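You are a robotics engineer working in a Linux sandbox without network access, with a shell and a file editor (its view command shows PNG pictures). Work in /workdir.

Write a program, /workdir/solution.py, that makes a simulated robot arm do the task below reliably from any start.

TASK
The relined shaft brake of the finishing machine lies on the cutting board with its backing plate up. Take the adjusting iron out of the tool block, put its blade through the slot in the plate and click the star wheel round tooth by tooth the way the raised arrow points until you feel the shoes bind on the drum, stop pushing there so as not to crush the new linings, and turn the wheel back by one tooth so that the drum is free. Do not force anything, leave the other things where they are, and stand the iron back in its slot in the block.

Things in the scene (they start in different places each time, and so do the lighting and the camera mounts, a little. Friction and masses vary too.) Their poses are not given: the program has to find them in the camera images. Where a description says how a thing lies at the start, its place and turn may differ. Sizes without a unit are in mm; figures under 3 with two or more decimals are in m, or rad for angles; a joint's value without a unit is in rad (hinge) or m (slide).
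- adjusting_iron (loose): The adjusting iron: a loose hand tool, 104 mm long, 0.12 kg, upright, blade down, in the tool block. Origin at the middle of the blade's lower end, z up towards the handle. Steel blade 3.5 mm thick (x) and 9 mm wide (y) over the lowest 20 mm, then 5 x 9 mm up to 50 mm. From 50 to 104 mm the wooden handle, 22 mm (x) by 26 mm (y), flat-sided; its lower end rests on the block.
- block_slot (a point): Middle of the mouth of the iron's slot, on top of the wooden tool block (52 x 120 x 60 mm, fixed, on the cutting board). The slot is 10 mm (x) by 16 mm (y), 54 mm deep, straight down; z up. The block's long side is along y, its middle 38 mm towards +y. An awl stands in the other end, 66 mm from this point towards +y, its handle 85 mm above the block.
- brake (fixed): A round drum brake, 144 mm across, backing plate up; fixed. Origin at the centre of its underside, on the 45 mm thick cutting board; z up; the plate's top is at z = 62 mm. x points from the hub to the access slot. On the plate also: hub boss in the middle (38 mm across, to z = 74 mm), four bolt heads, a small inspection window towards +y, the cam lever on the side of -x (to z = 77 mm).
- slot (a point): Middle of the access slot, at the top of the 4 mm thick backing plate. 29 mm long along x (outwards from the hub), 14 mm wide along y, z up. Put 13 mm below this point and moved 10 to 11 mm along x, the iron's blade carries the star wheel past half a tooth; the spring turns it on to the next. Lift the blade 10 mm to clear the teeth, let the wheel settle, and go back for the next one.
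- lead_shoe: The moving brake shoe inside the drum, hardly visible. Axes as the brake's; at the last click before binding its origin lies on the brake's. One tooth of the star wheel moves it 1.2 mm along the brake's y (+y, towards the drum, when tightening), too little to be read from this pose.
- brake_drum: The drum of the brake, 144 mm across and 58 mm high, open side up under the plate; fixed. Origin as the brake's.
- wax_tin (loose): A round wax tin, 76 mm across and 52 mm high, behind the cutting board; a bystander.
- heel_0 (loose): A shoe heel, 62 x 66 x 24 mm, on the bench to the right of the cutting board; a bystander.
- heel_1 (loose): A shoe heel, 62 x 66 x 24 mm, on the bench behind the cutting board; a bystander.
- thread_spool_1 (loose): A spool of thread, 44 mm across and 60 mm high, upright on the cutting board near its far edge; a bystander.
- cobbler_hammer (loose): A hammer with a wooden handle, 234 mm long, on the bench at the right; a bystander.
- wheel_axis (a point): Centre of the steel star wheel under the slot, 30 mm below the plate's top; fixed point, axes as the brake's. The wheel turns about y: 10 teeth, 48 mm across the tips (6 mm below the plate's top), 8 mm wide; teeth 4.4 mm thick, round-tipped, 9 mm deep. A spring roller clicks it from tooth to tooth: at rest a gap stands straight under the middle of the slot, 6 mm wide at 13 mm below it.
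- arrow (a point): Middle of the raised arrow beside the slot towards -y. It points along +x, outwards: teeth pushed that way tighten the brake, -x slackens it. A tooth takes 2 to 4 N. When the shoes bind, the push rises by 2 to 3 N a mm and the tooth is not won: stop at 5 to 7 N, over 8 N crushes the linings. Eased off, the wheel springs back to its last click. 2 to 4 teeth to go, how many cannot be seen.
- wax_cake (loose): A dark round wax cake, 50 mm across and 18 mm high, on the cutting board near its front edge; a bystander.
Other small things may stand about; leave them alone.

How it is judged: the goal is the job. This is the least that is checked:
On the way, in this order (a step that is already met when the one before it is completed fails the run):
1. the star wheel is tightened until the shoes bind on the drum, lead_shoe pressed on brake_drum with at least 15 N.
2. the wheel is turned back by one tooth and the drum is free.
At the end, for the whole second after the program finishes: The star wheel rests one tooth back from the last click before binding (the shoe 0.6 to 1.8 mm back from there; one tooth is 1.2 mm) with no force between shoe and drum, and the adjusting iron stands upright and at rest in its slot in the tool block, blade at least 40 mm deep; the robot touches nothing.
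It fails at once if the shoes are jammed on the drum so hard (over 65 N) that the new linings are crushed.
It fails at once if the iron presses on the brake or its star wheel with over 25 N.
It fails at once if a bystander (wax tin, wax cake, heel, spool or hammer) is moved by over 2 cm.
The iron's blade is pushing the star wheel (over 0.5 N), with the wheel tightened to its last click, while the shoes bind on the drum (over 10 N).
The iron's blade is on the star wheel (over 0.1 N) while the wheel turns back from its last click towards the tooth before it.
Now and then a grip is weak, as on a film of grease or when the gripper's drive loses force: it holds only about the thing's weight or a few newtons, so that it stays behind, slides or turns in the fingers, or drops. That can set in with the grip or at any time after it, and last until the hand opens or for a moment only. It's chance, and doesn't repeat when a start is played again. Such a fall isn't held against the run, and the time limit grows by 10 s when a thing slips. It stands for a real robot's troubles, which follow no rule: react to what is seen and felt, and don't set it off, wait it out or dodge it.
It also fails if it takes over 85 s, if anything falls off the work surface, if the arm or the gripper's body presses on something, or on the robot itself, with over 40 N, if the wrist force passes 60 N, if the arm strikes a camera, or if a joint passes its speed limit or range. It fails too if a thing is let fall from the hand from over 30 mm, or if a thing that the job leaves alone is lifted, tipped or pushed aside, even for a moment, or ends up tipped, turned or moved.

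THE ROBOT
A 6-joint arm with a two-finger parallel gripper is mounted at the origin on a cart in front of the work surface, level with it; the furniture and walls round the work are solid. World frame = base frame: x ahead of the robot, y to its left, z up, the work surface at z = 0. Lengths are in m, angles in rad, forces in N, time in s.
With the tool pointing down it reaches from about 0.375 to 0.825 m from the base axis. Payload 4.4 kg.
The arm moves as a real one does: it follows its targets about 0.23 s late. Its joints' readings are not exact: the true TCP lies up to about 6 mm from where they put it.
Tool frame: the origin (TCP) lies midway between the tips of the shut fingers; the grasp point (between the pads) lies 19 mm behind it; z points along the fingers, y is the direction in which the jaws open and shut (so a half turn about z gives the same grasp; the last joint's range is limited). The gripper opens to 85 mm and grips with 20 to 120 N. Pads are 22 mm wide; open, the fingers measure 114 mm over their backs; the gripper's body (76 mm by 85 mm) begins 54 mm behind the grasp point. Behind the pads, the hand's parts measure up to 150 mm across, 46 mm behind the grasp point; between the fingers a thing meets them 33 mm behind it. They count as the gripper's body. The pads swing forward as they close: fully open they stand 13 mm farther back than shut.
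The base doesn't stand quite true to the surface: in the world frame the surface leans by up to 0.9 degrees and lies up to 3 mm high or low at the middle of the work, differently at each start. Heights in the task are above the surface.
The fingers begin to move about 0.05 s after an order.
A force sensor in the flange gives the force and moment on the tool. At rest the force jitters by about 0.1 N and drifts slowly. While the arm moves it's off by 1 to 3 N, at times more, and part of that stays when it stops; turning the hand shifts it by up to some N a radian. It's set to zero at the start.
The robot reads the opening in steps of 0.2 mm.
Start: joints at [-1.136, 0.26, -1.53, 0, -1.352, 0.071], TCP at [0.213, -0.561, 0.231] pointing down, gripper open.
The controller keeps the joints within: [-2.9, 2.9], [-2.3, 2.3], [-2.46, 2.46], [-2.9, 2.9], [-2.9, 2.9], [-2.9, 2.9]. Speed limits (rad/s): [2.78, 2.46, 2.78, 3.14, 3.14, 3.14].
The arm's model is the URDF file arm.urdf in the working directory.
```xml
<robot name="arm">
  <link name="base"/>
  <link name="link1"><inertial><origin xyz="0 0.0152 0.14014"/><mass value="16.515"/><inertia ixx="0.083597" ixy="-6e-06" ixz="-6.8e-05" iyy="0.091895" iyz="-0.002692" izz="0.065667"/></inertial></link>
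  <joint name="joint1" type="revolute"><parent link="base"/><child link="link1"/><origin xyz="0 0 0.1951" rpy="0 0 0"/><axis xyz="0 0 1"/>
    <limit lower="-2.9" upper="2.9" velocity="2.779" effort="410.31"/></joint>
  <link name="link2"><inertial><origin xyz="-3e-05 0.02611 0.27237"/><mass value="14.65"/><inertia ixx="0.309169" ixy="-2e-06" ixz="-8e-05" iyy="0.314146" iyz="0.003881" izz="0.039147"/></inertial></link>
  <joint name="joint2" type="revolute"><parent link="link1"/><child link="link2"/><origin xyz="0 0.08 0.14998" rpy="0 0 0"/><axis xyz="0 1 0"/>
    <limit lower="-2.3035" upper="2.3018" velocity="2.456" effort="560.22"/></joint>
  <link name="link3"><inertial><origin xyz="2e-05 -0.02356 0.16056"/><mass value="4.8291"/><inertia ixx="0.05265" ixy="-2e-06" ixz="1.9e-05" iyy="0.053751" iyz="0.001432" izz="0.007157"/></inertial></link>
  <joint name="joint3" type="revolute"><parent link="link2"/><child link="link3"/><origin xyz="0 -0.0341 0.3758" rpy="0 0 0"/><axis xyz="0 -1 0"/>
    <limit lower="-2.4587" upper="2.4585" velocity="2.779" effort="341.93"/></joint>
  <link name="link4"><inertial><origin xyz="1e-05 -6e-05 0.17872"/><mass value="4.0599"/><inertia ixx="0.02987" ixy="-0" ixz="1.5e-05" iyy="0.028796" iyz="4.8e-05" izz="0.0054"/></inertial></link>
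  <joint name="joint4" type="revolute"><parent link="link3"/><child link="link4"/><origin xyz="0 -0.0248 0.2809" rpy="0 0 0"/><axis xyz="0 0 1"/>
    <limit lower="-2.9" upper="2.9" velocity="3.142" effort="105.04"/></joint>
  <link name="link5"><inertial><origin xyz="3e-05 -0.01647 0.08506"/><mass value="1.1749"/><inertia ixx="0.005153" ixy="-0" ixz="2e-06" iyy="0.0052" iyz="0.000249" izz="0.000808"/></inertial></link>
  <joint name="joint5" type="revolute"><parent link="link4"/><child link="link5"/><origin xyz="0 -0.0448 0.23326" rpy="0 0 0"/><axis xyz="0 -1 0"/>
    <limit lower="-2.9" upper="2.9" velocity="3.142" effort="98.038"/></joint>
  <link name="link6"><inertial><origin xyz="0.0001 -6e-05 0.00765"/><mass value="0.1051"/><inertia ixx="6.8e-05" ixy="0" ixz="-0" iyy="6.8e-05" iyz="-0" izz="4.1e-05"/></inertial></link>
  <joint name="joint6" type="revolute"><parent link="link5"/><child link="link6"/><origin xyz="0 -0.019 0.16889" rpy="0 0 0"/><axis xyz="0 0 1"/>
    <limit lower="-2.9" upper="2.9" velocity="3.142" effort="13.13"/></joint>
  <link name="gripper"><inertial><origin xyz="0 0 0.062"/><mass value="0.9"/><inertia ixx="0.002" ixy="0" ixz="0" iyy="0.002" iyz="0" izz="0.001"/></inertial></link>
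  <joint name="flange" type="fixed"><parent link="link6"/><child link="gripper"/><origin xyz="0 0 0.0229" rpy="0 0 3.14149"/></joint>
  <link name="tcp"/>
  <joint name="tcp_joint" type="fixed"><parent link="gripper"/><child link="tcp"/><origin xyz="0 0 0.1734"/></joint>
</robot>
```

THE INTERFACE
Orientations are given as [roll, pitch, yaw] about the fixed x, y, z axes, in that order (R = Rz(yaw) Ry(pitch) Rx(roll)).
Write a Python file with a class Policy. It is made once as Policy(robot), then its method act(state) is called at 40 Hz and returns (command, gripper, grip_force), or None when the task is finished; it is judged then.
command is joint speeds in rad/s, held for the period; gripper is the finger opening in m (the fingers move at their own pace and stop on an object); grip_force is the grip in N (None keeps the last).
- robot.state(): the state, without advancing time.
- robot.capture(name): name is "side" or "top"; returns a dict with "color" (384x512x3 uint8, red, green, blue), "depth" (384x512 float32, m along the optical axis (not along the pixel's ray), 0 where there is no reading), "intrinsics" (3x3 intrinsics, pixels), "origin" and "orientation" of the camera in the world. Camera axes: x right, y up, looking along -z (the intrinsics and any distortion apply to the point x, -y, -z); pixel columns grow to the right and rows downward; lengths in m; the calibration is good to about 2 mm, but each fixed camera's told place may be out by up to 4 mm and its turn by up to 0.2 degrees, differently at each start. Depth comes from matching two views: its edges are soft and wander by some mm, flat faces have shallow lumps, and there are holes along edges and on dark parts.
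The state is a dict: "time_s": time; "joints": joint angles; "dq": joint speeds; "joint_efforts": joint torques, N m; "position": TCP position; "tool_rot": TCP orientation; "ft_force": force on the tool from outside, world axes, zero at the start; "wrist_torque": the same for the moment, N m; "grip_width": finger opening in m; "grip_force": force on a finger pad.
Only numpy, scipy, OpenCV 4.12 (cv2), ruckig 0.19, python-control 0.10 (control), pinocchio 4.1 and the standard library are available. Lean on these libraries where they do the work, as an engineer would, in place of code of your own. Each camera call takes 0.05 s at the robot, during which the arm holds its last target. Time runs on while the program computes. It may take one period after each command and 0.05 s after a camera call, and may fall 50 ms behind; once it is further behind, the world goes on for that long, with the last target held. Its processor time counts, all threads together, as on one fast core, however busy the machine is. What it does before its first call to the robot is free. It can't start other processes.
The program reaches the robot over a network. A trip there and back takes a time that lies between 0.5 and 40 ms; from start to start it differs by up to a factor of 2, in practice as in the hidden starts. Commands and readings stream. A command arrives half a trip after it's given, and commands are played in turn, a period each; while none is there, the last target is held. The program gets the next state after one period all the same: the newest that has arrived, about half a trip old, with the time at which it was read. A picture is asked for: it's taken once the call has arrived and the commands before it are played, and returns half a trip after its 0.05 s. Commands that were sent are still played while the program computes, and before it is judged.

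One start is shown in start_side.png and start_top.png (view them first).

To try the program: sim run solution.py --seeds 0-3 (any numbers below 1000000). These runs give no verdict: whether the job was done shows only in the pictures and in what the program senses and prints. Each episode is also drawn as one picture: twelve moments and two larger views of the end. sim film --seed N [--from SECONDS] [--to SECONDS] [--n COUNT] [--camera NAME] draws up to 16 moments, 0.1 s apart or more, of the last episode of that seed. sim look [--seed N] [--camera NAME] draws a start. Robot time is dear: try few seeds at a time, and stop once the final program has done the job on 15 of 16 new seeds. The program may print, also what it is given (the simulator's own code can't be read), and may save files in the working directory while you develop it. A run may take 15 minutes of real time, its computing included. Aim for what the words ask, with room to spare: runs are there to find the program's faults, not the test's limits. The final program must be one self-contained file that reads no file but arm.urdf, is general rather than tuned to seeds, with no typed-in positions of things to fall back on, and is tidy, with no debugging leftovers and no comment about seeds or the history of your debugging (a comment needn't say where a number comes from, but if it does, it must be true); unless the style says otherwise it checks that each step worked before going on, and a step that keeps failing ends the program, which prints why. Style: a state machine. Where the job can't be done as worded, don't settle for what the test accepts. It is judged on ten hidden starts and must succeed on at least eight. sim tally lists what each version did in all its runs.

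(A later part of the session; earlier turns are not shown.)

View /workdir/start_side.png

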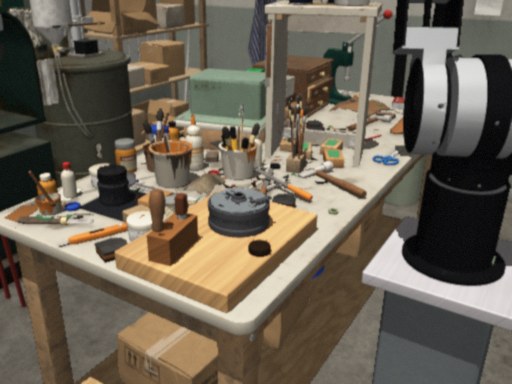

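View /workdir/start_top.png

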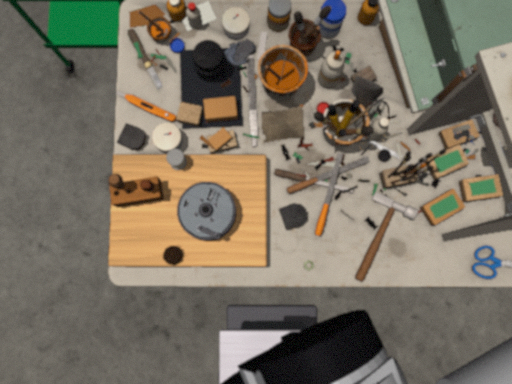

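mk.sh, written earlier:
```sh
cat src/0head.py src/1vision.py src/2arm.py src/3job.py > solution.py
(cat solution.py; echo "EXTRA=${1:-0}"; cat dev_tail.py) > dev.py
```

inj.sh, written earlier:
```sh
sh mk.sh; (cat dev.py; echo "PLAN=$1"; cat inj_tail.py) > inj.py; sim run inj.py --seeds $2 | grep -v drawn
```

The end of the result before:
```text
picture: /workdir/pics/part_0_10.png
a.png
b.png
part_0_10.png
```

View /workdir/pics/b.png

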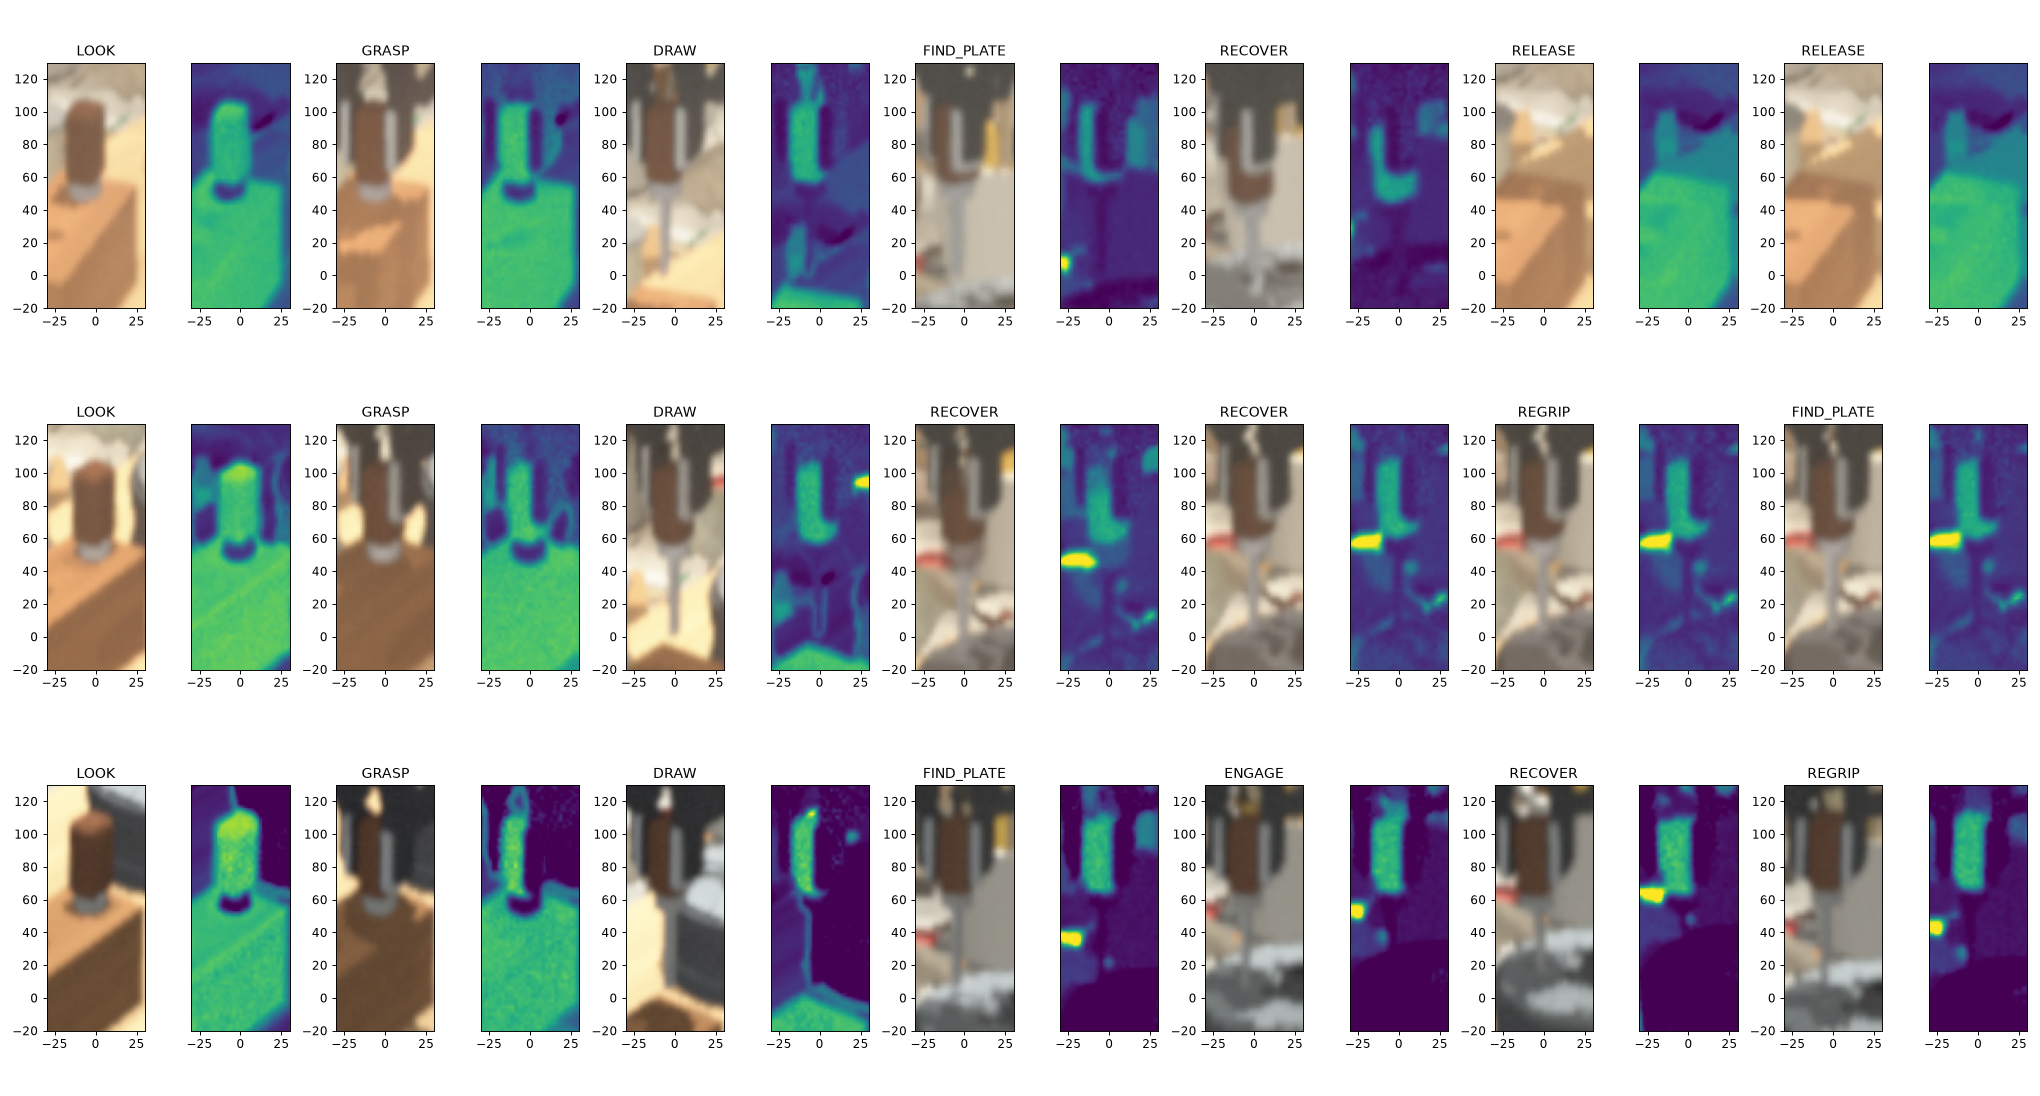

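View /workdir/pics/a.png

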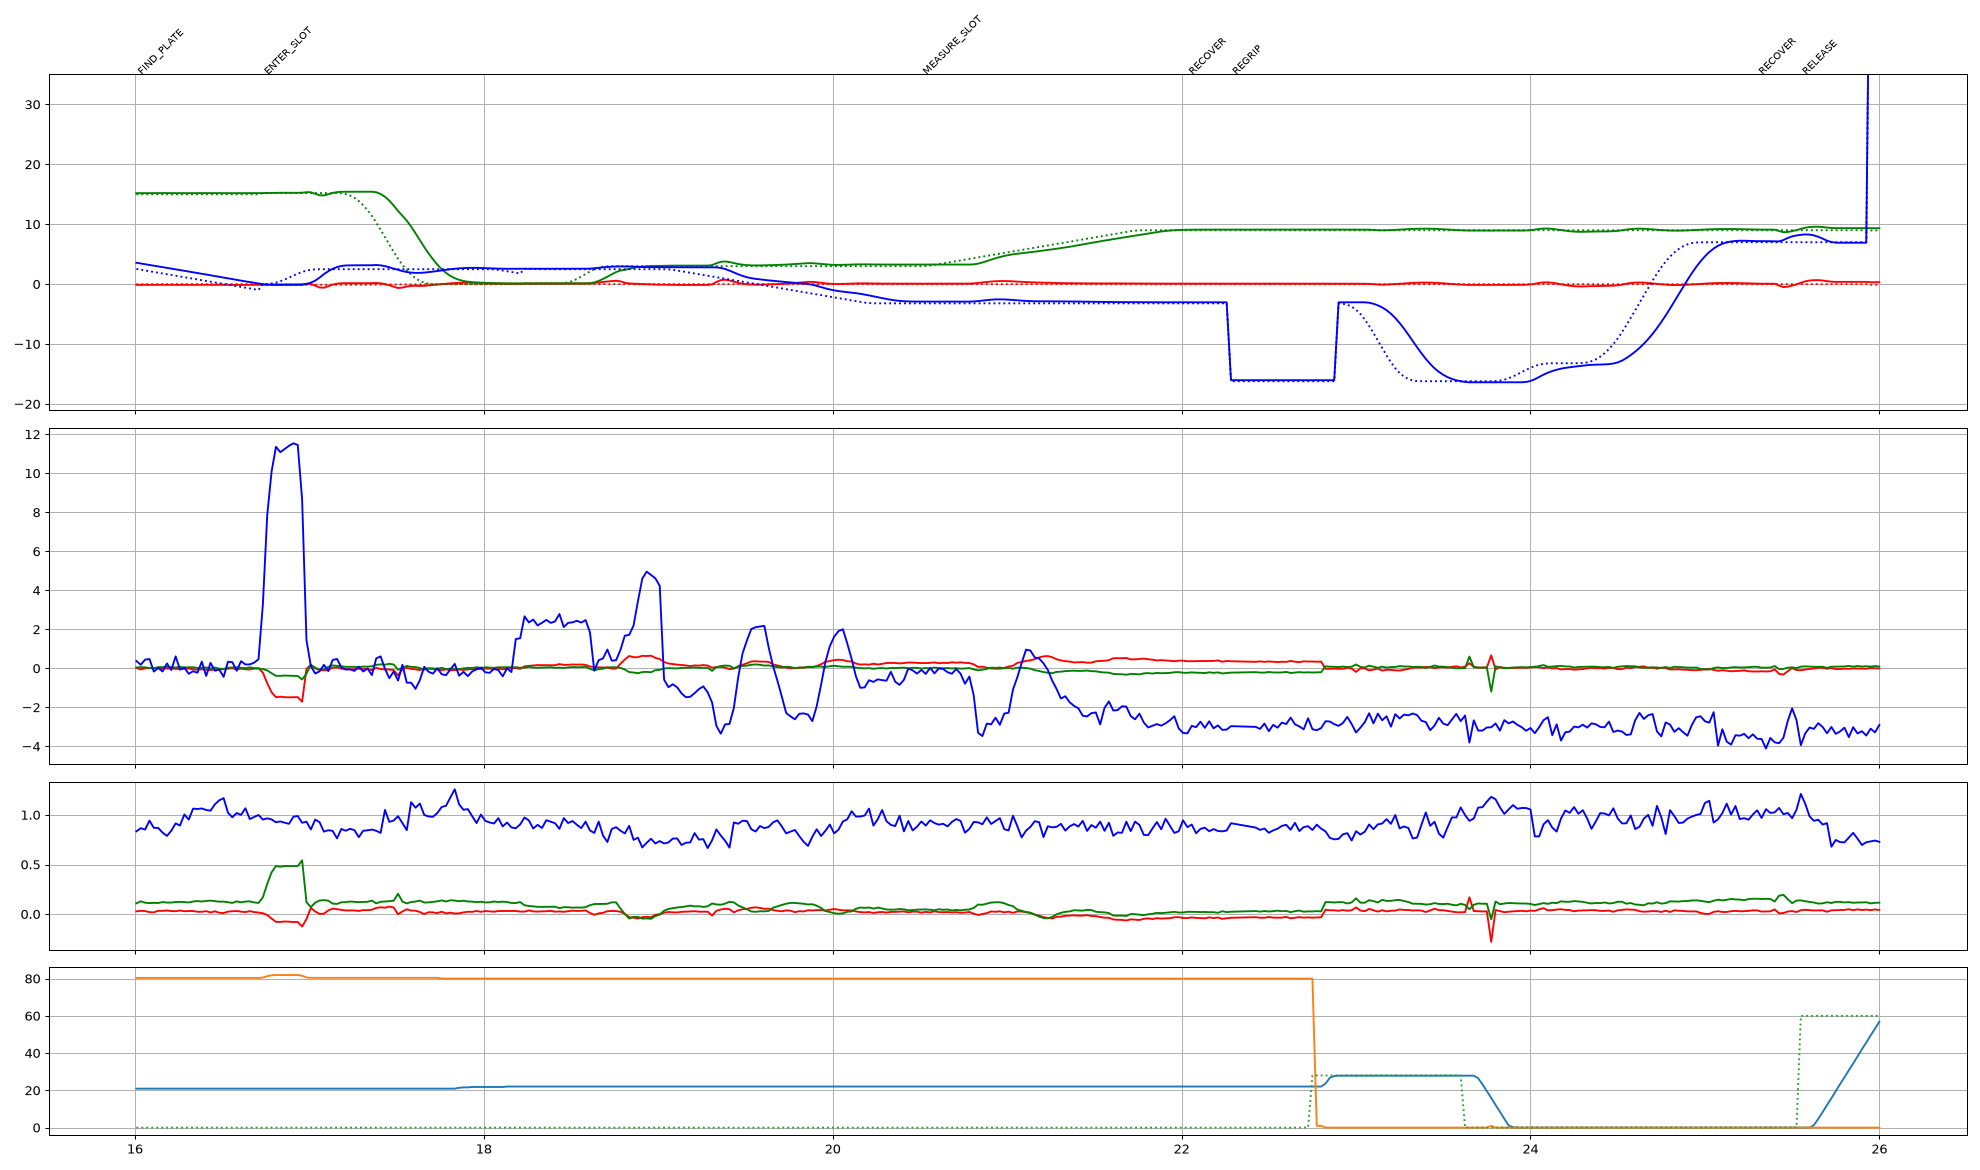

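```bash
cd /workdir; python3 - <<'E'
import pickle,numpy as np
for k in (33835,53613,87574,15000,12070,55169,89127):
    D=pickle.load(open(f'data/log{k}.pkl','rb'));L=D['log'];y=D['slot'][1];c,s=np.cos(y),np.sin(y)
    F=np.array([l['ft_force'] for l in L])@[c,s,0];T=np.array([l['wrist_torque'] for l in L])@[-s,c,0];w=np.array([l['tag'] in('BACK_OFF','MEASURE_SLOT','ENGAGE','TIGHTEN') for l in L])[5:]
    print(k,1/np.polyfit((T[5:]-T[:-5])[w],(F[5:]-F[:-5])[w],1)[0])
def sub(f,*ps):
    s=open(f).read()
    for a,b in ps:
        assert a in s,a
        s=s.replace(a,b)
    open(f,'w').write(s)
sub('src/2arm.py',("np.clip(4 * speed, 0.15, 1.2)","np.clip(5 * speed, 0.2, 1.2)"))
sub('src/0head.py',("SWEEP_SPEED = 9","SWEEP_SPEED = 12"))
sub('src/3job.py',
('''    FAILED = auto()
''','''    FAILED = auto()


# States that are broken off as soon as the grip weakens. The two carries are not among
# them, because between the block and the brake there is nowhere to stand the iron.
NEED_FIRM_GRIP = {State.DRAW, State.FIND_PLATE, State.ENTER_SLOT, State.MEASURE_SLOT,
                  State.ENGAGE, State.TIGHTEN, State.BACK_OFF, State.WITHDRAW}
'''),
("    FIND_PLATE = auto()","    CARRY_OUT = auto()\n    FIND_PLATE = auto()"),("    STOW = auto()","    CARRY_BACK = auto()\n    STOW = auto()"),
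('''            self.state = yield from getattr(self, self.state.name.lower())()
''','''            self.state = yield from self.watched(getattr(self, self.state.name.lower())())

    def watched(self, steps):
        """Play a state's steps while watching the grip; returns the next state."""
        while self.state not in NEED_FIRM_GRIP or self.grip_firm():
            try:
                yield next(steps)
            except StopIteration as end:
                return end.value
        self.arm.halt()
        return self.retry("the grip has gone weak")
'''),
('''        reading = self.arm.reading
        return abs(reading["grip_width"] - HANDLE_WIDTH) < 2 * MM and reading["grip_force"] > self.grip / 2
''','''        reading = self.arm.reading
        return abs(reading["grip_width"] - HANDLE_WIDTH) < 2 * MM and reading["grip_force"] > 0.7 * LIGHT_GRIP
'''),
('''                return True
        return False

    # States''','''                return True
            if self.iron_slid():
                break
        return False

    # States'''),
('''            yield from self.to_height(frame.origin[2] + above, 0.03, settle=0.05)
''','''            yield from self.to_height(frame.origin[2] + above, 0.05, settle=0.05)
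'''),
('''        arm.tare()
        if (yield from arm.move(self.grasp_point''','''        self.opening, self.grip = OPEN_WIDTH, LIGHT_GRIP
        yield from arm.wait(0.2)
        arm.guide_tcp()
        arm.tare()
        if (yield from arm.move(self.grasp_point'''),
("self.opening = HANDLE_WIDTH + 24 * MM","self.opening = HANDLE_WIDTH + 2 * self.grasp_margin"),
("        self.grasp_point = None\n","        self.grasp_point = None\n        self.grasp_margin = 12 * MM  # how far the handle may be from there\n"),
("        self.grasp_point = arm.point\n","        self.grasp_point, self.grasp_margin = arm.point, 5 * MM\n"),
('''handle", State.RELEASE)''','''handle",
                              State.RELEASE if self.hand_empty() else State.GRASP)'''),
('''        mouth = arm.point + BLADE_LENGTH * Z
''','''        self.block_felt_at(arm.point + BLADE_LENGTH * Z)
'''),
('''        if wall is not None:
            mouth += ((wall - mouth) @ across - side * BLOCK_PLAY) * across
        self.slot.origin += mouth - self.block.origin
        self.block.origin = mouth
        self.grasp_point = mouth + GRASP_HEIGHT * Z
        yield from arm.move(np.r_[mouth[:2], arm.goal[2]], 0.02, settle=0)
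        if wall is None or not self.grip_firm():
            return self.retry("the iron gives in the fingers")
''','''        if wall is None:
            return self.retry("the wall of the block's slot is not felt")
        self.block_felt_at(self.block.world((self.block.local(wall)[0] - side * BLOCK_PLAY) * X))
        yield from arm.move(np.r_[self.block.origin[:2], arm.goal[2]], 0.02, settle=0)
'''),
('''    def slot_felt_off_by''','''    def block_felt_at(self, mouth):
        """The camera is off by much the same at the brake as it proves to be at the block."""
        self.slot.origin += mouth - self.block.origin
        self.block.origin = mouth
        self.grasp_point = mouth + GRASP_HEIGHT * Z

    def slot_felt_off_by'''),
('''        return State.FIND_PLATE

    def find_plate(self):
        """Carry the iron over the brake and feel the height of the plate beside the slot."""''','''        return State.CARRY_OUT

    def carry_out(self):
        """Carry the iron over the bare plate beside the slot."""'''),
('''brake")
        yield from self.to_height(slot.origin[2] + 7 * MM, 0.04''','''brake")
        return State.FIND_PLATE

    def find_plate(self):
        """Feel the height of the plate."""
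        arm, slot = self.arm, self.slot
        yield from self.to_height(slot.origin[2] + 7 * MM, 0.04'''),
("        arm.hold_wrist(True)\n        left =","        if not self.iron_secure():\n            return self.retry(\"the iron moved in the fingers\")\n        arm.hold_wrist(True)\n        left ="),
("slot.world(WORK_Z * Z), 0.012","slot.world([0.3 * MM, 0, WORK_Z]), 0.015"),
('''creep=True,
                            until=lambda: push.decided() or not self.grip_firm())''','''until=push.decided, creep=True)'''),
("if not self.grip_firm() or (yield from self.touch(out","if (yield from self.touch(out"),
("brake and carry the iron over the block.","brake."),
('''        arm.hold_wrist(False)
        yield from self.to_height(plate_z + CARRY_Z''','''        return State.CARRY_BACK

    def carry_back(self):
        """Carry the iron over its slot in the block."""
        arm, plate_z = self.arm, self.slot.origin[2]
        arm.hold_wrist(False)
        yield from self.to_height(plate_z + CARRY_Z'''),
("gently=True)\n        return State.RELEASE","gently=True)\n        return State.RELEASE if self.adjusted else State.GRASP"),
("self.to_height(seat_z + MAX_SLIDE, 0.035, until=self.bumped(6, 4), settle=0.25)","self.to_height(near_seat, 0.04, until=self.bumped(6, 4), settle=0.25)"),
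("        seat_z = block.origin[2] - BLADE_LENGTH\n","        near_seat = min(block.origin[2] - BLADE_LENGTH + MAX_SLIDE, arm.goal[2])\n"),
("in_slot = abs(tip[1]) < 7 * MM and tip[2] < -2 * MM","in_slot = abs(tip[1]) < 11 * MM and tip[2] < -2 * MM"),
('''        floor = ROOT_Z if in_slot else 0.0
''','''        floor = ROOT_Z if in_slot or abs(tip[1]) < 2 * SLOT_PLAY[1] else 0.0
'''),
('''        self.opening, self.grip = HANDLE_WIDTH + 6 * MM, LIGHT_GRIP
        yield from arm.wait(0.15)
        standing = arm.goal
        arm.shift_point((arm.offset[2] - GRASP_HEIGHT - BLADE_LENGTH) * Z)
        yield from arm.move(standing, 0.08)
        self.opening = 0.0
        yield from arm.wait(0.15)
''','''        # The iron stands on its narrow tip now, so the fingers stay open no longer than they must.
        self.opening, self.grip = HANDLE_WIDTH + (10 + 8 * self.setbacks[State.REGRIP]) * MM, LIGHT_GRIP
        standing, slide = arm.goal, arm.offset[2] - GRASP_HEIGHT - BLADE_LENGTH
        if abs(slide) > 1.5 * MAX_SLIDE:
            arm.shift_point(slide * Z)
            yield from arm.move(standing, 0.15, settle=0.1)
        else:
            yield from arm.wait(0.2)
        self.opening = 0.0
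        yield from arm.wait(0.15)
'''),
("return State.WITHDRAW if self.adjusted else State.FIND_PLATE","return State.CARRY_BACK if self.adjusted else State.CARRY_OUT"),
)
sub('dev_tail.py',("        if out is None:","        if 84.5<st['time_s']<84.53: s.save()\n        if out is None:"))
E
sh inj.sh "{87574:('DRAW',2.9,99,2,0),15000:('ENGAGE',.5,.5,.3,1),12070:('WITHDRAW',.0,99,.4,1),55169:('BACK_OFF',.3,99,2,0),18851:('ENTER_SLOT',1,99,1.,1)}" 6-10
```

```text
33835 -0.254824691978619
53613 -0.24561335244998184
87574 -0.2517145622020137
15000 -0.25088700956944276
12070 -0.26777389582196154
55169 -0.2615560158577579
89127 -0.27031185688557163
seed 6: ran (66.04 s, 0.07 s of it while the program computed)
  peaks (forces smoothed over 0.04 s; joint_speed as a share of its limit): {'wrist_N': 12.74, 'joint_speed': 0.44}
  printed:
    LOOK@0.0 APPROA@0.4 GRASP@3.4 DRAW@6.9 <<weak 9.8>> [weak=True 10.10 14.3] DRAW: the grip has gone weak; trying again.
    RECOVE@10.1 STOW@10.4 STOW: the blade sticks on its way into the block; trying again.
    RECOVE@11.2 STOW@11.4 <<end 12.4 F=2.6 w=21.93>> GRASP@12.4 [weak=False 12.40 2.6] DRAW@14.3 CARRY_@17.8 FIND_P@19.3 ENTER_@22.0 MEASUR@24.6 ENGAGE@28.5 TIGHTE@30.5 ENGAGE@34.3 TIGHTE@36.8 ENGAGE@40.6 TIGHTE@43.1 ENGAGE@46.9 TIGHTE@49.3 BACK_O@51.7 WITHDR@54.2 CARRY_@55.1 STOW@57.1 RELEAS@63.1 Done: the shoes bound after 3 clicks; the wheel is one tooth back from there.
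    DONE@64.5 
    key 87574 clicks 3 bind 5.86 slot err [-1.2 -0.2 -0.5] yaws [-13.   8.] sight [2, -4, -1, 0, 0, 1, 1, 1, 1, 1, 1, 1, 0, 1] 
     {'LOOK': 0, 'APPROA': 0, 'GRASP': 12.8, 'DRAW': 13.2, 'RECOVE': 2.7, 'STOW': 6.3, 'CARRY_': 3.4, 'FIND_P': 1.4, 'ENTER_': 11.7, 'MEASUR': 4.8, 'ENGAGE': 1.4, 'TIGHTE': 6.2, 'BACK_O': 6.1, 'WITHDR': 1.3, 'RELEAS': 5.8, 'DONE': 0.5}
seed 7: ran (66.68 s, 0.09 s of it while the program computed)
  peaks (forces smoothed over 0.04 s; joint_speed as a share of its limit): {'wrist_N': 16.41, 'joint_speed': 0.45}
  printed:
    LOOK@0.0 APPROA@0.4 GRASP@3.5 DRAW@7.6 CARRY_@11.6 FIND_P@13.3 ENTER_@16.2 MEASUR@18.9 ENGAGE@23.0 <<weak 23.5>> ENGAGE: the iron moved in the fingers; trying again.
    RECOVE@24.0 <<end 24.1 F=0.0 w=22.07>> [weak=True 24.16 0.0] [weak=False 24.21 44.6] REGRIP@24.4 CARRY_@26.8 FIND_P@27.6 ENTER_@28.5 MEASUR@31.1 ENGAGE@35.1 TIGHTE@37.1 ENGAGE@41.0 TIGHTE@43.5 ENGAGE@47.3 TIGHTE@49.7 BACK_O@52.2 WITHDR@54.7 CARRY_@55.6 STOW@57.8 RELEAS@63.7 Done: the shoes bound after 2 clicks; the wheel is one tooth back from there.
    DONE@65.2 
    key 15000 clicks 2 bind 6.23 slot err [-1.9  2.  -1.5] yaws [-1. 22.] sight [0, 0, 2, 1, -10, -2, -2, -2, 1, 2, 2, 2, 2, 0, 1] 
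     {'LOOK': 0, 'APPROA': 0, 'GRASP': 9.3, 'DRAW': 6.2, 'CARRY_': 3.7, 'FIND_P': 3.0, 'ENTER_': 21.0, 'MEASUR': 5.0, 'ENGAGE': 1.3, 'RECOVE': 10.8, 'REGRIP': 12.6, 'TIGHTE': 7.4, 'BACK_O': 6.8, 'WITHDR': 1.2, 'STOW': 1.6, 'RELEAS': 15.7, 'DONE': 1.6}
seed 8: ran (57.18 s, 0.1 s of it while the program computed)
  peaks (forces smoothed over 0.04 s; joint_speed as a share of its limit): {'wrist_N': 10.31, 'joint_speed': 0.43}
  printed:
    LOOK@0.0 APPROA@0.4 GRASP@3.5 DRAW@7.0 CARRY_@10.8 FIND_P@12.1 ENTER_@14.7 MEASUR@17.4 ENGAGE@21.2 TIGHTE@23.3 ENGAGE@27.2 TIGHTE@29.7 ENGAGE@33.6 TIGHTE@36.1 BACK_O@38.6 WITHDR@41.1 <<weak 41.1>> WITHDRAW: the iron did not come up with the hand; trying again.
    RECOVE@42.0 REGRIP@42.4 <<end 42.8 F=0.4 w=21.99>> CARRY_@45.1 STOW@47.0 STOW: the blade sticks on its way into the block; trying again.
    RECOVE@51.7 STOW@51.9 RELEAS@54.2 Done: the shoes bound after 2 clicks; the wheel is one tooth back from there.
    DONE@55.6 
    key 12070 clicks 2 bind 5.94 slot err [-0.2 -0.7  0.2] yaws [-2. -6.] sight [4, -1, 0, 0, 0, 0, 0, -24, 0, 3, 3, 2, 0] 
     {'LOOK': 0, 'APPROA': 0, 'GRASP': 10.6, 'DRAW': 10.1, 'CARRY_': 3.6, 'FIND_P': 2.4, 'ENTER_': 11.2, 'MEASUR': 4.9, 'ENGAGE': 1.3, 'TIGHTE': 6.7, 'BACK_O': 6.6, 'WITHDR': 2.0, 'RECOVE': 1.7, 'REGRIP': 2.8, 'STOW': 9.5, 'RELEAS': 5.7, 'DONE': 0.4}
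seed 9: stopped at 84.52 s: the program stopped with an error, or used up its computing time (84.52 s)
  peaks (forces smoothed over 0.04 s; joint_speed as a share of its limit): {'wrist_N': 16.99, 'joint_speed': 0.43}
  printed:
    Traceback (most recent call last):
      File "/workdir/inj.py", line 971, in act
        return super().act(st)
               ~~~~~~~~~~~^^^^
      File "/workdir/inj.py", line 956, in act
        if 84.5<st['time_s']<84.53: s.save()
                                    ~~~~~~^^
      File "/workdir/inj.py", line 942, in save
        _pk.dump(dict(log=s.log,shots=s.shots,frames=s.frames,block=(s.block.origin,s.block.yaw),slot=(s.slot.origin,s.slot.yaw)),open(f'data/log{k}.pkl','wb'));return k
        ~~~~~~~~^^^^^^^^^^^^^^^^^^^^^^^^^^^^^^^^^^^^^^^^^^^^^^^^^^^^^^^^^^^^^^^^^^^^^^^^^^^^^^^^^^^^^^^^^^^^^^^^^^^^^^^^^^^^^^^^^^^^^^^^^^^^^^^^^^^^^^^^^^^^^^^^
    OSError: [Errno 27] File too large
    LOOK@0.0 APPROA@0.4 GRASP@3.5 DRAW@7.8 CARRY_@11.9 FIND_P@13.3 ENTER_@15.8 MEASUR@18.5 MEASURE_SLOT: the side of the slot is not felt; trying again.
    RECOVE@20.1 REGRIP@20.4 CARRY_@25.4 FIND_P@26.2 FIND_PLATE: the grip has gone weak; trying again.
    RECOVE@26.3 [weak=True 26.33 13.7] [weak=False 26.38 65.8] REGRIP@26.6 REGRIP: the fresh grip does not hold; trying again.
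    RECOVE@28.5 REGRIP@28.9 CARRY_@30.9 FIND_P@31.6 ENTER_@33.5 MEASUR@36.1 ENGAGE@40.1 TIGHTE@42.1 ENGAGE@45.9 TIGHTE@48.4 ENGAGE@52.2 TIGHTE@54.7 ENGAGE@58.5 TIGHTE@61.0 ENGAGE@64.8 TIGHTE@67.3 BACK_O@69.8 <<weak 70.1>> [weak=True 70.30 15.4] BACK_OFF: the grip has gone weak; trying again.
    RECOVE@70.3 REGRIP@70.6 [weak=False 70.58 0.2] <<end 71.5 F=2.0 w=21.95>> CARRY_@73.2 FIND_P@74.0 ENTER_@74.9 MEASUR@77.5 ENGAGE@81.6 TIGHTE@83.6 
seed 10: ran (75.6 s, 0.1 s of it while the program computed)
  peaks (forces smoothed over 0.04 s; joint_speed as a share of its limit): {'wrist_N': 12.2, 'joint_speed': 0.42}
  printed:
    LOOK@0.0 APPROA@0.4 GRASP@3.6 DRAW@7.9 CARRY_@12.0 FIND_P@13.7 ENTER_@16.6 <<weak 17.6>> ENTER_SLOT: the blade does not find the plate's slot; trying again.
    RECOVE@18.1 REGRIP@18.5 <<end 19.2 F=1.3 w=21.95>> CARRY_@21.3 FIND_P@22.1 ENTER_@24.2 MEASUR@26.9 ENGAGE@31.5 TIGHTE@33.5 ENGAGE@37.4 TIGHTE@39.8 ENGAGE@43.6 TIGHTE@46.1 ENGAGE@49.9 TIGHTE@52.4 ENGAGE@56.2 TIGHTE@58.7 BACK_O@61.1 WITHDR@63.5 CARRY_@64.5 STOW@66.7 RELEAS@72.6 Done: the shoes bound after 4 clicks; the wheel is one tooth back from there.
    DONE@74.1 
    key 18851 clicks 4 bind 5.76 slot err [ 1.6  0.7 -1.4] yaws [ 16. -20.] sight [2, 0, 0, -18, 1, -1, -1, -1, -1, -1, -1, -1, -1, -1, -1, -1] 
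     {'LOOK': 0, 'APPROA': 0, 'GRASP': 15.5, 'DRAW': 4.9, 'CARRY_': 3.7, 'FIND_P': 2.3, 'ENTER_': 12.1, 'RECOVE': 4.6, 'REGRIP': 7.9, 'MEASUR': 5.4, 'ENGAGE': 1.5, 'TIGHTE': 5.8, 'BACK_O': 5.8, 'WITHDR': 1.6, 'STOW': 2.1, 'RELEAS': 11.0, 'DONE': 1.5}
5 run
```

```bash
cd /workdir; python3 - <<'E'
def sub(f,*ps):
    s=open(f).read()
    for a,b in ps:
        assert a in s,a
        s=s.replace(a,b)
    open(f,'w').write(s)
sub('src/0head.py',("SENSOR_TO_BLADE = 0.25","SENSOR_TO_BLADE = 0.257  # lever from a sideways force on the blade to the wrist moment"),("BIND_FORCE = 5.4","BIND_FORCE = 5.3"))
sub('src/3job.py',
("        yield from self.to_height(slot.origin[2] + 7 * MM, 0.04, settle=0.25)\n","        margin = (11 if self.setbacks else 7) * MM\n        yield from self.to_height(slot.origin[2] + margin, 0.03, settle=0.25)\n"),
("self.touch(-Z, 14 * MM, TOUCH_FORCE)","self.touch(-Z, margin + 7 * MM, TOUCH_FORCE)"),
("slot.origin[2] + 7 * MM, 0.05","slot.origin[2] + 12 * MM, 0.05"),
('''        if in_slot and not self.adjusted:
            yield from arm.move(slot.world(tip * Z), SWEEP_SPEED)
''','''        if in_slot:
            gap = 0.0 if abs(tip[0]) < STROKE - 2 * MM else np.sign(tip[0]) * STROKE
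            yield from arm.move(slot.world([gap, 0, tip[2]]), SWEEP_SPEED)
'''),
("        if push.binds:\n","        if push.binds:\n            print(f\"The shoes bind after {self.clicks} clicks; stopped pushing at {-arm.force @ out:.1f} N.\")\n"),
('''f"Done: the shoes bound after {self.clicks} clicks; the wheel is one tooth back from there."''','''"Done: the wheel is one tooth back and the iron stands in the block."'''),
)
sub('dev_tail.py',("n,c,s.o.arm.point","n,dict(c,depth=None),s.o.arm.point"))
E
sh mk.sh; sed -n '1,65p' solution.py; sed -n '/^class Policy/,$p' solution.py; awk 'length>120' solution.py
```

```text
"""Adjust the drum brake with the adjusting iron, and put the iron back.

The top camera gives the poses of the tool block and the brake. What the camera and the
arm leave uncertain is then felt out with the blade. The job runs as a state machine.
"""
from collections import Counter, deque, namedtuple
from enum import Enum, auto
from functools import cached_property

import cv2
import numpy as np
import pinocchio as pin
from ruckig import InputParameter, Ruckig, Trajectory
from scipy import ndimage, optimize
from scipy.spatial.transform import Rotation

cv2.setNumThreads(1)

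MM = 1e-3
DT = 1 / 40
X, Y, Z = np.eye(3)

# Sizes of the things.
BOARD_HEIGHT = 45 * MM
BLOCK_SIZE = np.array([52, 120, 60]) * MM
BLOCK_MIDDLE_TO_SLOT = -38 * MM * Y
BLOCK_FIT_BIAS = 1 * MM * Y  # mean error of the outline fit, found by touch
BRAKE_RADIUS = 72 * MM
PLATE_RADIUS = 65 * MM
PLATE_HEIGHT = 62 * MM
HUB_TO_SLOT = 38 * MM * X
HANDLE_WIDTH = 22 * MM
BLADE_LENGTH = 50 * MM
BLOCK_PLAY = 2.5 * MM  # of the blade along x, from the middle of the block's slot to its wall
SLOT_PLAY = np.array([12.75, 2.5]) * MM  # the same in the plate's slot, along x and y

# Heights of the blade's tip over the plate.
CARRY_Z = 18 * MM
CLEAR_Z = -3.2 * MM  # within the plate, above the teeth
WORK_Z = -13 * MM
ROOT_Z = -15 * MM  # bottom of the gap between two teeth

# Motions.
SWING_RADIUS = 0.42
SWING_HEIGHT = 0.27
HOVER_HEIGHT = 110 * MM  # of the TCP over the block
GRASP_HEIGHT = 19 * MM
STROKE = 11.2 * MM
BIND_REACH = 2.1 * MM  # the shoes bind within this travel after the blade meets the tooth
CREEP_SPEED = 1.4 * MM
GENTLE_SPEED = 3 * MM
TOUCH_SPEED = 5 * MM
SWEEP_SPEED = 12 * MM

# Hand and forces.
OPEN_WIDTH = 60 * MM
GRIP_FORCE = 80.0
LIGHT_GRIP = 20.0
SENSOR_TO_BLADE = 0.257  # lever from a sideways force on the blade to the wrist moment
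WALL_FORCE = 0.6
TOUCH_FORCE = 2.2
TOOTH_FORCE = 1.2
BIND_FORCE = 5.3

HELD_SIGHT_BIAS = 1.5 * MM  # the ferrule reads this much higher in the air than in the block
class Policy:
    """The state machine. Each state is a generator method of its name that returns the next state."""

    def __init__(self, robot):
        self.robot = robot
        self.arm = Arm()
        self.opening, self.grip = OPEN_WIDTH, LIGHT_GRIP
        self.block = self.slot = None  # frames of the two slots, refined by touch
        self.block_heading = self.slot_heading = None  # the hand's yaw at each
        self.grasp_point = None
        self.grasp_margin = 12 * MM  # how far the handle may be from there
        self.ferrule_height = None  # over the blade's tip, as the side camera sees it
        self.slot_measured = False
        self.adjusted = False
        self.clicks = 0
        self.setbacks = Counter()
        self.state = State.LOOK
        self.machine = self.run()

    def act(self, state):
        self.arm.read(state)
        next(self.machine, None)
        if self.state in (State.DONE, State.FAILED):
            return None
        return self.arm.command(), self.opening, self.grip

    def run(self):
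        while self.state not in (State.DONE, State.FAILED):
            self.state = yield from self.watched(getattr(self, self.state.name.lower())())

    def watched(self, steps):
        """Play a state's steps while watching the grip; returns the next state."""
        while self.state not in NEED_FIRM_GRIP or self.grip_firm():
            try:
                yield next(steps)
            except StopIteration as end:
                return end.value
        self.arm.halt()
        return self.retry("the grip has gone weak")

    def retry(self, reason, then=State.RECOVER):
        """Note a setback in the present state and go on with `then`, unless it keeps happening."""
        self.setbacks[self.state] += 1
        if self.setbacks[self.state] > MAX_RETRIES:
            return self.give_up(reason)
        print(f"{self.state.name}: {reason}; trying again.")
        return then

    def give_up(self, reason):
        print(f"Giving up in {self.state.name}: {reason}.")
        return State.FAILED

    # Senses.

    def resisted(self, direction, force):
        """A test for a force against a motion in the given direction."""
        return lambda: -self.arm.force @ direction > force

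    def bumped(self, sideways, upwards):
        """A test for an unexpected contact."""
        return lambda: np.hypot(*self.arm.force[:2]) > sideways or self.arm.force[2] > upwards

    def hand_empty(self):
        return self.arm.reading["grip_width"] < HANDLE_WIDTH / 2

    def grip_firm(self):
        reading = self.arm.reading
        return abs(reading["grip_width"] - HANDLE_WIDTH) < 2 * MM and reading["grip_force"] > 0.7 * LIGHT_GRIP

    def sight_iron(self, tip):
        """How far over `tip` the side camera puts the blade's tip, or None if it sees no iron."""
        height = find_ferrule(View([self.robot.capture("side") for _ in range(2)]), tip)
        return None if height is None else height - self.ferrule_height

    def iron_in_block(self):
        rise = self.sight_iron(self.block.world(-BLADE_LENGTH * Z))
        return rise is not None and abs(rise) < 6 * MM

    def iron_slid(self):
        """Whether the iron has slid in the fingers; if so the arm takes up the tip's new place."""
        rise = self.sight_iron(self.arm.point + HELD_SIGHT_BIAS * Z)
        if rise is None or abs(rise) <= MAX_SLIDE:
            return False
        self.arm.shift_point(rise * Z)
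        return True

    def iron_secure(self):
        return self.grip_firm() and not self.iron_slid()

    def touch(self, direction, reach, force, gently=False):
        """Feel along a direction, gently if the contact is stiff; returns its point, or None."""
        met = yield from self.arm.move(self.arm.goal + reach * direction, GENTLE_SPEED if gently else TOUCH_SPEED,
                                       until=self.resisted(direction, force), creep=gently)
        return self.arm.point if met else None

    def block_felt_at(self, mouth):
        """The camera is off by much the same at the brake as it proves to be at the block."""
        self.slot.origin += mouth - self.block.origin
        self.block.origin = mouth
        self.grasp_point = mouth + GRASP_HEIGHT * Z

    def slot_felt_off_by(self, miss):
        """At first a miss corrects the slot's place; later it means the iron moved in the hand."""
        if self.slot_measured:
            self.arm.shift_point(-miss)
        else:
            self.slot.origin += miss

    # Motions shared by several states.

    def to_height(self, z, speed, **options):
        return (yield from self.arm.move(np.r_[self.arm.goal[:2], z], speed, **options))

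    def find_opening(self, frame, tries, depth):
        """Lower the blade at each of the `tries` (x, y) until it goes in; returns whether it did."""
        arm, above = self.arm, 2.5 * MM
        for x, y in tries:
            yield from self.to_height(frame.origin[2] + above, 0.05, settle=0.05)
            yield from arm.move(frame.world([x, y, above]), 0.06, settle=0.25)
            arm.tare(sideways=False)
            if (yield from self.touch(-Z, above + depth, TOUCH_FORCE)) is None:
                return True
            if self.iron_slid():
                break
        return False

    # States.

    def look(self):
        """Find the block, the iron in it and the brake."""
        slots = find_slots(View([self.robot.capture("top") for _ in range(4)]))
        side = View([self.robot.capture("side") for _ in range(2)])
        yield
        if slots is None:
            return self.retry("the block and the brake are not both in sight", State.LOOK)
        self.block, self.slot = slots
        self.ferrule_height = find_ferrule(side, self.block.world(-BLADE_LENGTH * Z))
        if self.ferrule_height is None:
            return self.retry("the iron is not seen in the block", State.LOOK)
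        return State.APPROACH

    def approach(self):
        """Bring the hand over the iron, jaws across the block so that they stay clear of the awl."""
        block = self.block
        bearing = np.arctan2(block.origin[1], block.origin[0])
        self.block_heading = bearing + wrap(block.yaw + np.pi / 2 - bearing, np.pi)
        self.slot_heading = self.block_heading + wrap(self.slot.yaw - block.yaw, np.pi)
        # The height seen and the height that follows from the sizes are about equally uncertain.
        top = (block.origin[2] + BOARD_HEIGHT + BLOCK_SIZE[2]) / 2
        self.grasp_point = np.r_[block.origin[:2], top + GRASP_HEIGHT]
        yield from self.arm.swing(block.world(HOVER_HEIGHT * Z), self.block_heading)
        return State.GRASP

    def grasp(self):
        """Close slowly on the handle, giving way to the side where a finger meets it first."""
        arm, across = self.arm, self.block.axes @ X
        self.opening, self.grip = OPEN_WIDTH, LIGHT_GRIP
        yield from arm.wait(0.2)
        arm.guide_tcp()
        arm.tare()
        if (yield from arm.move(self.grasp_point, 0.12, until=self.bumped(8, 10), settle=0.3)):
            yield from self.to_height(self.block.origin[2] + HOVER_HEIGHT, 0.1)
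            return self.retry("the hand met something on its way down", State.GRASP)
        self.opening = HANDLE_WIDTH + 2 * self.grasp_margin
        yield from arm.wait(0.15)
        arm.tare()
        arm.hold_wrist(True)
        while self.opening > HANDLE_WIDTH - 3 * MM and np.linalg.norm(arm.goal - self.grasp_point) < 20 * MM:
            push, slack = arm.force @ across, arm.reading["grip_width"] - HANDLE_WIDTH
            if abs(push) > 1.0 and slack > 0.3 * MM:
                self.opening = arm.reading["grip_width"] + MM
                yield from arm.move(arm.goal + np.sign(push) * (slack / 2 + MM) * across, 0.02)
            self.opening -= 16 * MM * DT
            yield
        self.opening = 0.0
        yield from arm.wait(0.1)
        self.grasp_point, self.grasp_margin = arm.point, 5 * MM
        arm.shift_point(-(GRASP_HEIGHT + BLADE_LENGTH) * Z)
        if not self.grip_firm():
            return self.retry("the fingers have no firm hold on the handle",
                              State.RELEASE if self.hand_empty() else State.GRASP)
        self.ferrule_height += self.sight_iron(arm.point) or 0.0
        return State.DRAW

    def draw(self):
        """Feel where the block's slot is, which ties the camera to the arm, and draw the iron out."""
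        arm, across = self.arm, self.block.axes @ X
        self.block_felt_at(arm.point + BLADE_LENGTH * Z)
        side = np.copysign(1.0, arm.force @ across)
        yield from arm.move(arm.goal + 3 * MM * Z, 0.02, settle=0.1)
        self.grip = GRIP_FORCE
        yield from arm.wait(0.15)
        wall = yield from self.touch(side * across, 2 * BLOCK_PLAY + 2 * MM, WALL_FORCE, gently=True)
        if wall is None:
            return self.retry("the wall of the block's slot is not felt")
        self.block_felt_at(self.block.world((self.block.local(wall)[0] - side * BLOCK_PLAY) * X))
        yield from arm.move(np.r_[self.block.origin[:2], arm.goal[2]], 0.02, settle=0)
        arm.hold_wrist(False)
        if (yield from self.to_height(self.slot.origin[2] + CARRY_Z, 0.1, until=self.resisted(Z, 10), settle=0.3)):
            return self.retry("the iron sticks in the block")
        if not self.iron_secure():
            return self.retry("the iron did not come up with the hand")
        return State.CARRY_OUT

    def carry_out(self):
        """Carry the iron over the bare plate beside the slot."""
        arm, slot = self.arm, self.slot
        beside = np.r_[slot.world(15 * MM * Y)[:2], arm.goal[2]]
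        caught = yield from arm.move(beside, 0.2, self.slot_heading, until=self.bumped(4, 8), settle=0.3)
        if caught or not self.iron_secure():
            return self.retry("the iron moved in the fingers on its way to the brake")
        return State.FIND_PLATE

    def find_plate(self):
        """Feel the height of the plate."""
        arm, slot = self.arm, self.slot
        margin = (11 if self.setbacks else 7) * MM
        yield from self.to_height(slot.origin[2] + margin, 0.03, settle=0.25)
        arm.tare()
        plate = yield from self.touch(-Z, margin + 7 * MM, TOUCH_FORCE)
        if plate is None:
            return self.retry("the plate is not felt")
        self.slot_felt_off_by((plate - slot.origin) * Z)
        return State.ENTER_SLOT

    def enter_slot(self):
        """Put the blade into the slot, just short of the teeth."""
        tries = np.array([(0, 0), (0, 3), (0, -3), (0, 6), (0, -6)]) * MM
        if not (yield from self.find_opening(self.slot, tries, -CLEAR_Z)):
            return self.retry("the blade does not find the plate's slot")
        return State.MEASURE_SLOT

    def measure_slot(self):
        """Feel both sides and the outer end of the slot, to find its middle."""
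        arm, slot = self.arm, self.slot
        out, aside, _ = slot.axes.T
        if not self.iron_secure():
            return self.retry("the iron moved in the fingers")
        arm.hold_wrist(True)
        left = yield from self.touch(aside, 2 * SLOT_PLAY[1] + MM, WALL_FORCE)
        if left is None:
            return self.retry("the side of the slot is not felt")
        yield from arm.move(left - (SLOT_PLAY[1] + MM) * aside, 0.03, settle=0)
        right = yield from self.touch(-aside, SLOT_PLAY[1] + MM, WALL_FORCE)
        if right is None or abs((left - right) @ aside - 2 * SLOT_PLAY[1]) > 2 * MM:
            return self.retry("the slot does not feel as wide as it is")
        self.slot_felt_off_by(slot.local((left + right) / 2)[1] * aside)

        yield from arm.move(slot.world([SLOT_PLAY[0] - 6 * MM, 0, CLEAR_Z]), 0.03, settle=0.05)
        end = yield from self.touch(out, 14 * MM, WALL_FORCE)
        if end is None:
            return self.retry("the end of the slot is not felt")
        self.slot_felt_off_by((slot.local(end)[0] - SLOT_PLAY[0]) * out)
        self.slot_measured = True
        yield from arm.move(slot.world([STROKE - MM, 0, CLEAR_Z]), 0.03, settle=0)
        return State.ENGAGE

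    def engage(self):
        """Go back over the teeth and lower the blade into the gap under the middle of the slot."""
        arm, slot = self.arm, self.slot
        yield from self.to_height(slot.origin[2] + CLEAR_Z, 0.05, settle=0.1)
        if (yield from arm.move(slot.world(CLEAR_Z * Z), 0.05, until=self.bumped(2, 6), settle=0.25)):
            return self.retry("the blade catches on the teeth")
        if not self.iron_secure():
            return self.retry("the iron moved in the fingers")
        arm.tare(sideways=False)
        if (yield from arm.move(slot.world([0.3 * MM, 0, WORK_Z]), 0.015, until=self.bumped(3, 3.5), settle=0.1)):
            return self.retry("the blade does not go between the teeth")
        return State.TIGHTEN

    def tighten(self):
        """Creep into the tooth; finish the stroke if it gives way, stop if the shoes bind."""
        arm, slot = self.arm, self.slot
        out = slot.axes @ X
        push = ToothPush(arm, out)
        yield from arm.move(slot.world([0.6 * STROKE, 0, WORK_Z]), CREEP_SPEED, until=push.decided, creep=True)
        if push.binds:
            print(f"The shoes bind after {self.clicks} clicks; stopped pushing at {-arm.force @ out:.1f} N.")
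            yield from arm.wait(0.25)
            return State.BACK_OFF
        if not push.gives:
            return self.retry("the tooth neither gives way nor binds")
        stopped = yield from arm.move(slot.world([STROKE, 0, WORK_Z]), SWEEP_SPEED, settle=0.3,
                                      until=self.resisted(out, push.peak + 1.5))
        if stopped or -arm.steady_force @ out > WALL_FORCE:
            return self.retry("the wheel does not click over")
        self.clicks += 1
        if self.clicks > MAX_CLICKS:
            return self.give_up(f"the shoes do not bind after {self.clicks} clicks")
        return State.ENGAGE

    def back_off(self):
        """Ease off, push the tooth behind the blade over, and feel that the wheel followed."""
        arm, slot = self.arm, self.slot
        out, end = slot.axes @ X, slot.world([-STROKE, 0, WORK_Z])
        if (yield from arm.move(end, SWEEP_SPEED, until=self.resisted(-out, BIND_FORCE + 1), settle=0.5)):
            return self.retry("the wheel does not turn back")
        # Only once the wheel has clicked over does the next tooth stand close behind the blade.
        if (yield from self.touch(out, 2.5 * MM, WALL_FORCE)) is None:
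            return self.retry("the wheel has not clicked back")
        yield from arm.move(end, SWEEP_SPEED, settle=0.1)
        self.adjusted = True
        return State.WITHDRAW

    def withdraw(self):
        """Lift the blade out of the brake."""
        arm, plate_z = self.arm, self.slot.origin[2]
        caught = yield from self.to_height(plate_z + 5 * MM, 0.05, until=self.resisted(Z, 8), settle=0.25)
        if caught or not self.iron_secure():
            return self.retry("the iron did not come up with the hand")
        return State.CARRY_BACK

    def carry_back(self):
        """Carry the iron over its slot in the block."""
        arm, plate_z = self.arm, self.slot.origin[2]
        arm.hold_wrist(False)
        yield from self.to_height(plate_z + CARRY_Z, 0.08, settle=0)
        caught = yield from arm.move(np.r_[self.block.origin[:2], plate_z + CARRY_Z], 0.2, self.block_heading,
                                     until=self.bumped(4, 8), settle=0.3)
        if caught or self.hand_empty() or self.iron_slid():
            return self.retry("the iron moved in the fingers on its way to the block")
        arm.tare()
        return State.STOW

    def stow(self):
        """Lower the blade into the block until the handle rests on it."""
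        arm, block = self.arm, self.block
        arm.hold_wrist(False)
        tries = np.array([(0, 0), (0, 4), (0, -4), (4, 0), (-4, 0), (0, 9), (0, -9)]) * MM
        if block.local(arm.goal)[2] > -MAX_SLIDE and not (yield from self.find_opening(block, tries, MAX_SLIDE)):
            return self.retry("the blade does not find the block's slot")
        near_seat = min(block.origin[2] - BLADE_LENGTH + MAX_SLIDE, arm.goal[2])
        if (yield from self.to_height(near_seat, 0.04, until=self.bumped(6, 4), settle=0.25)):
            aside = np.clip(0.5 * arm.force[:2], -1.5, 1.5) * MM
            yield from arm.move(arm.goal + np.r_[aside, 2 * MM], 0.03, settle=0.3)
            return self.retry("the blade sticks on its way into the block")
        arm.hold_wrist(True)
        yield from self.touch(-Z, 2 * MAX_SLIDE, TOUCH_FORCE, gently=True)
        return State.RELEASE if self.adjusted else State.GRASP

    def release(self):
        """Let go, back away and see that the iron stands in the block."""
        arm = self.arm
        self.opening, self.grip = OPEN_WIDTH, LIGHT_GRIP
        yield from arm.wait(0.4)
        arm.guide_tcp()
        arm.hold_wrist(False)
        yield from self.to_height(self.block.origin[2] + HOVER_HEIGHT, 0.2, settle=0.3)
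        if not self.iron_in_block():
            return self.retry("the iron is neither in the hand nor standing in the block", State.RELEASE)
        if not self.adjusted:
            return State.GRASP
        print("Done: the wheel is one tooth back and the iron stands in the block.")
        return State.DONE

    def recover(self):
        """After a setback, take a fresh grip where the iron can stand: in the block or on the brake."""
        arm = self.arm
        yield from arm.wait(0.25)
        if self.hand_empty():
            return State.RELEASE
        self.iron_slid()
        if np.linalg.norm((self.slot.local(arm.goal) + HUB_TO_SLOT)[:2]) < PLATE_RADIUS:
            return State.REGRIP
        if np.linalg.norm(self.block.local(arm.goal)[:2]) > 10 * MM:
            height = self.slot.origin[2] + CARRY_Z
            yield from self.to_height(height, 0.05, settle=0)
            yield from arm.move(np.r_[self.block.origin[:2], height], 0.1, self.block_heading)
        return State.STOW

    def regrip(self):
        """Stand the blade on the brake, open the fingers a little round the handle and close again."""
        arm, slot = self.arm, self.slot
        tip = slot.local(arm.goal)
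        in_slot = abs(tip[1]) < 11 * MM and tip[2] < -2 * MM
        if in_slot:
            gap = 0.0 if abs(tip[0]) < STROKE - 2 * MM else np.sign(tip[0]) * STROKE
            yield from arm.move(slot.world([gap, 0, tip[2]]), SWEEP_SPEED)
        floor = ROOT_Z if in_slot or abs(tip[1]) < 2 * SLOT_PLAY[1] else 0.0
        yield from self.touch(-Z, max(tip[2] - floor + MAX_SLIDE, 0), TOUCH_FORCE)
        # The iron stands on its narrow tip now, so the fingers stay open no longer than they must.
        self.opening, self.grip = HANDLE_WIDTH + (10 + 8 * self.setbacks[State.REGRIP]) * MM, LIGHT_GRIP
        standing, slide = arm.goal, arm.offset[2] - GRASP_HEIGHT - BLADE_LENGTH
        if abs(slide) > 1.5 * MAX_SLIDE:
            arm.shift_point(slide * Z)
            yield from arm.move(standing, 0.15, settle=0.1)
        else:
            yield from arm.wait(0.2)
        self.opening = 0.0
        yield from arm.wait(0.15)
        yield from arm.move(arm.goal + 3 * MM * Z, 0.02, settle=0.1)
        self.grip = GRIP_FORCE
        yield from self.to_height(slot.origin[2] + 12 * MM, 0.05, until=self.resisted(Z, 8), settle=0.25)
        arm.hold_wrist(False)
        if not self.iron_secure():
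            return self.retry("the fresh grip does not hold")
        return State.CARRY_BACK if self.adjusted else State.CARRY_OUT
```

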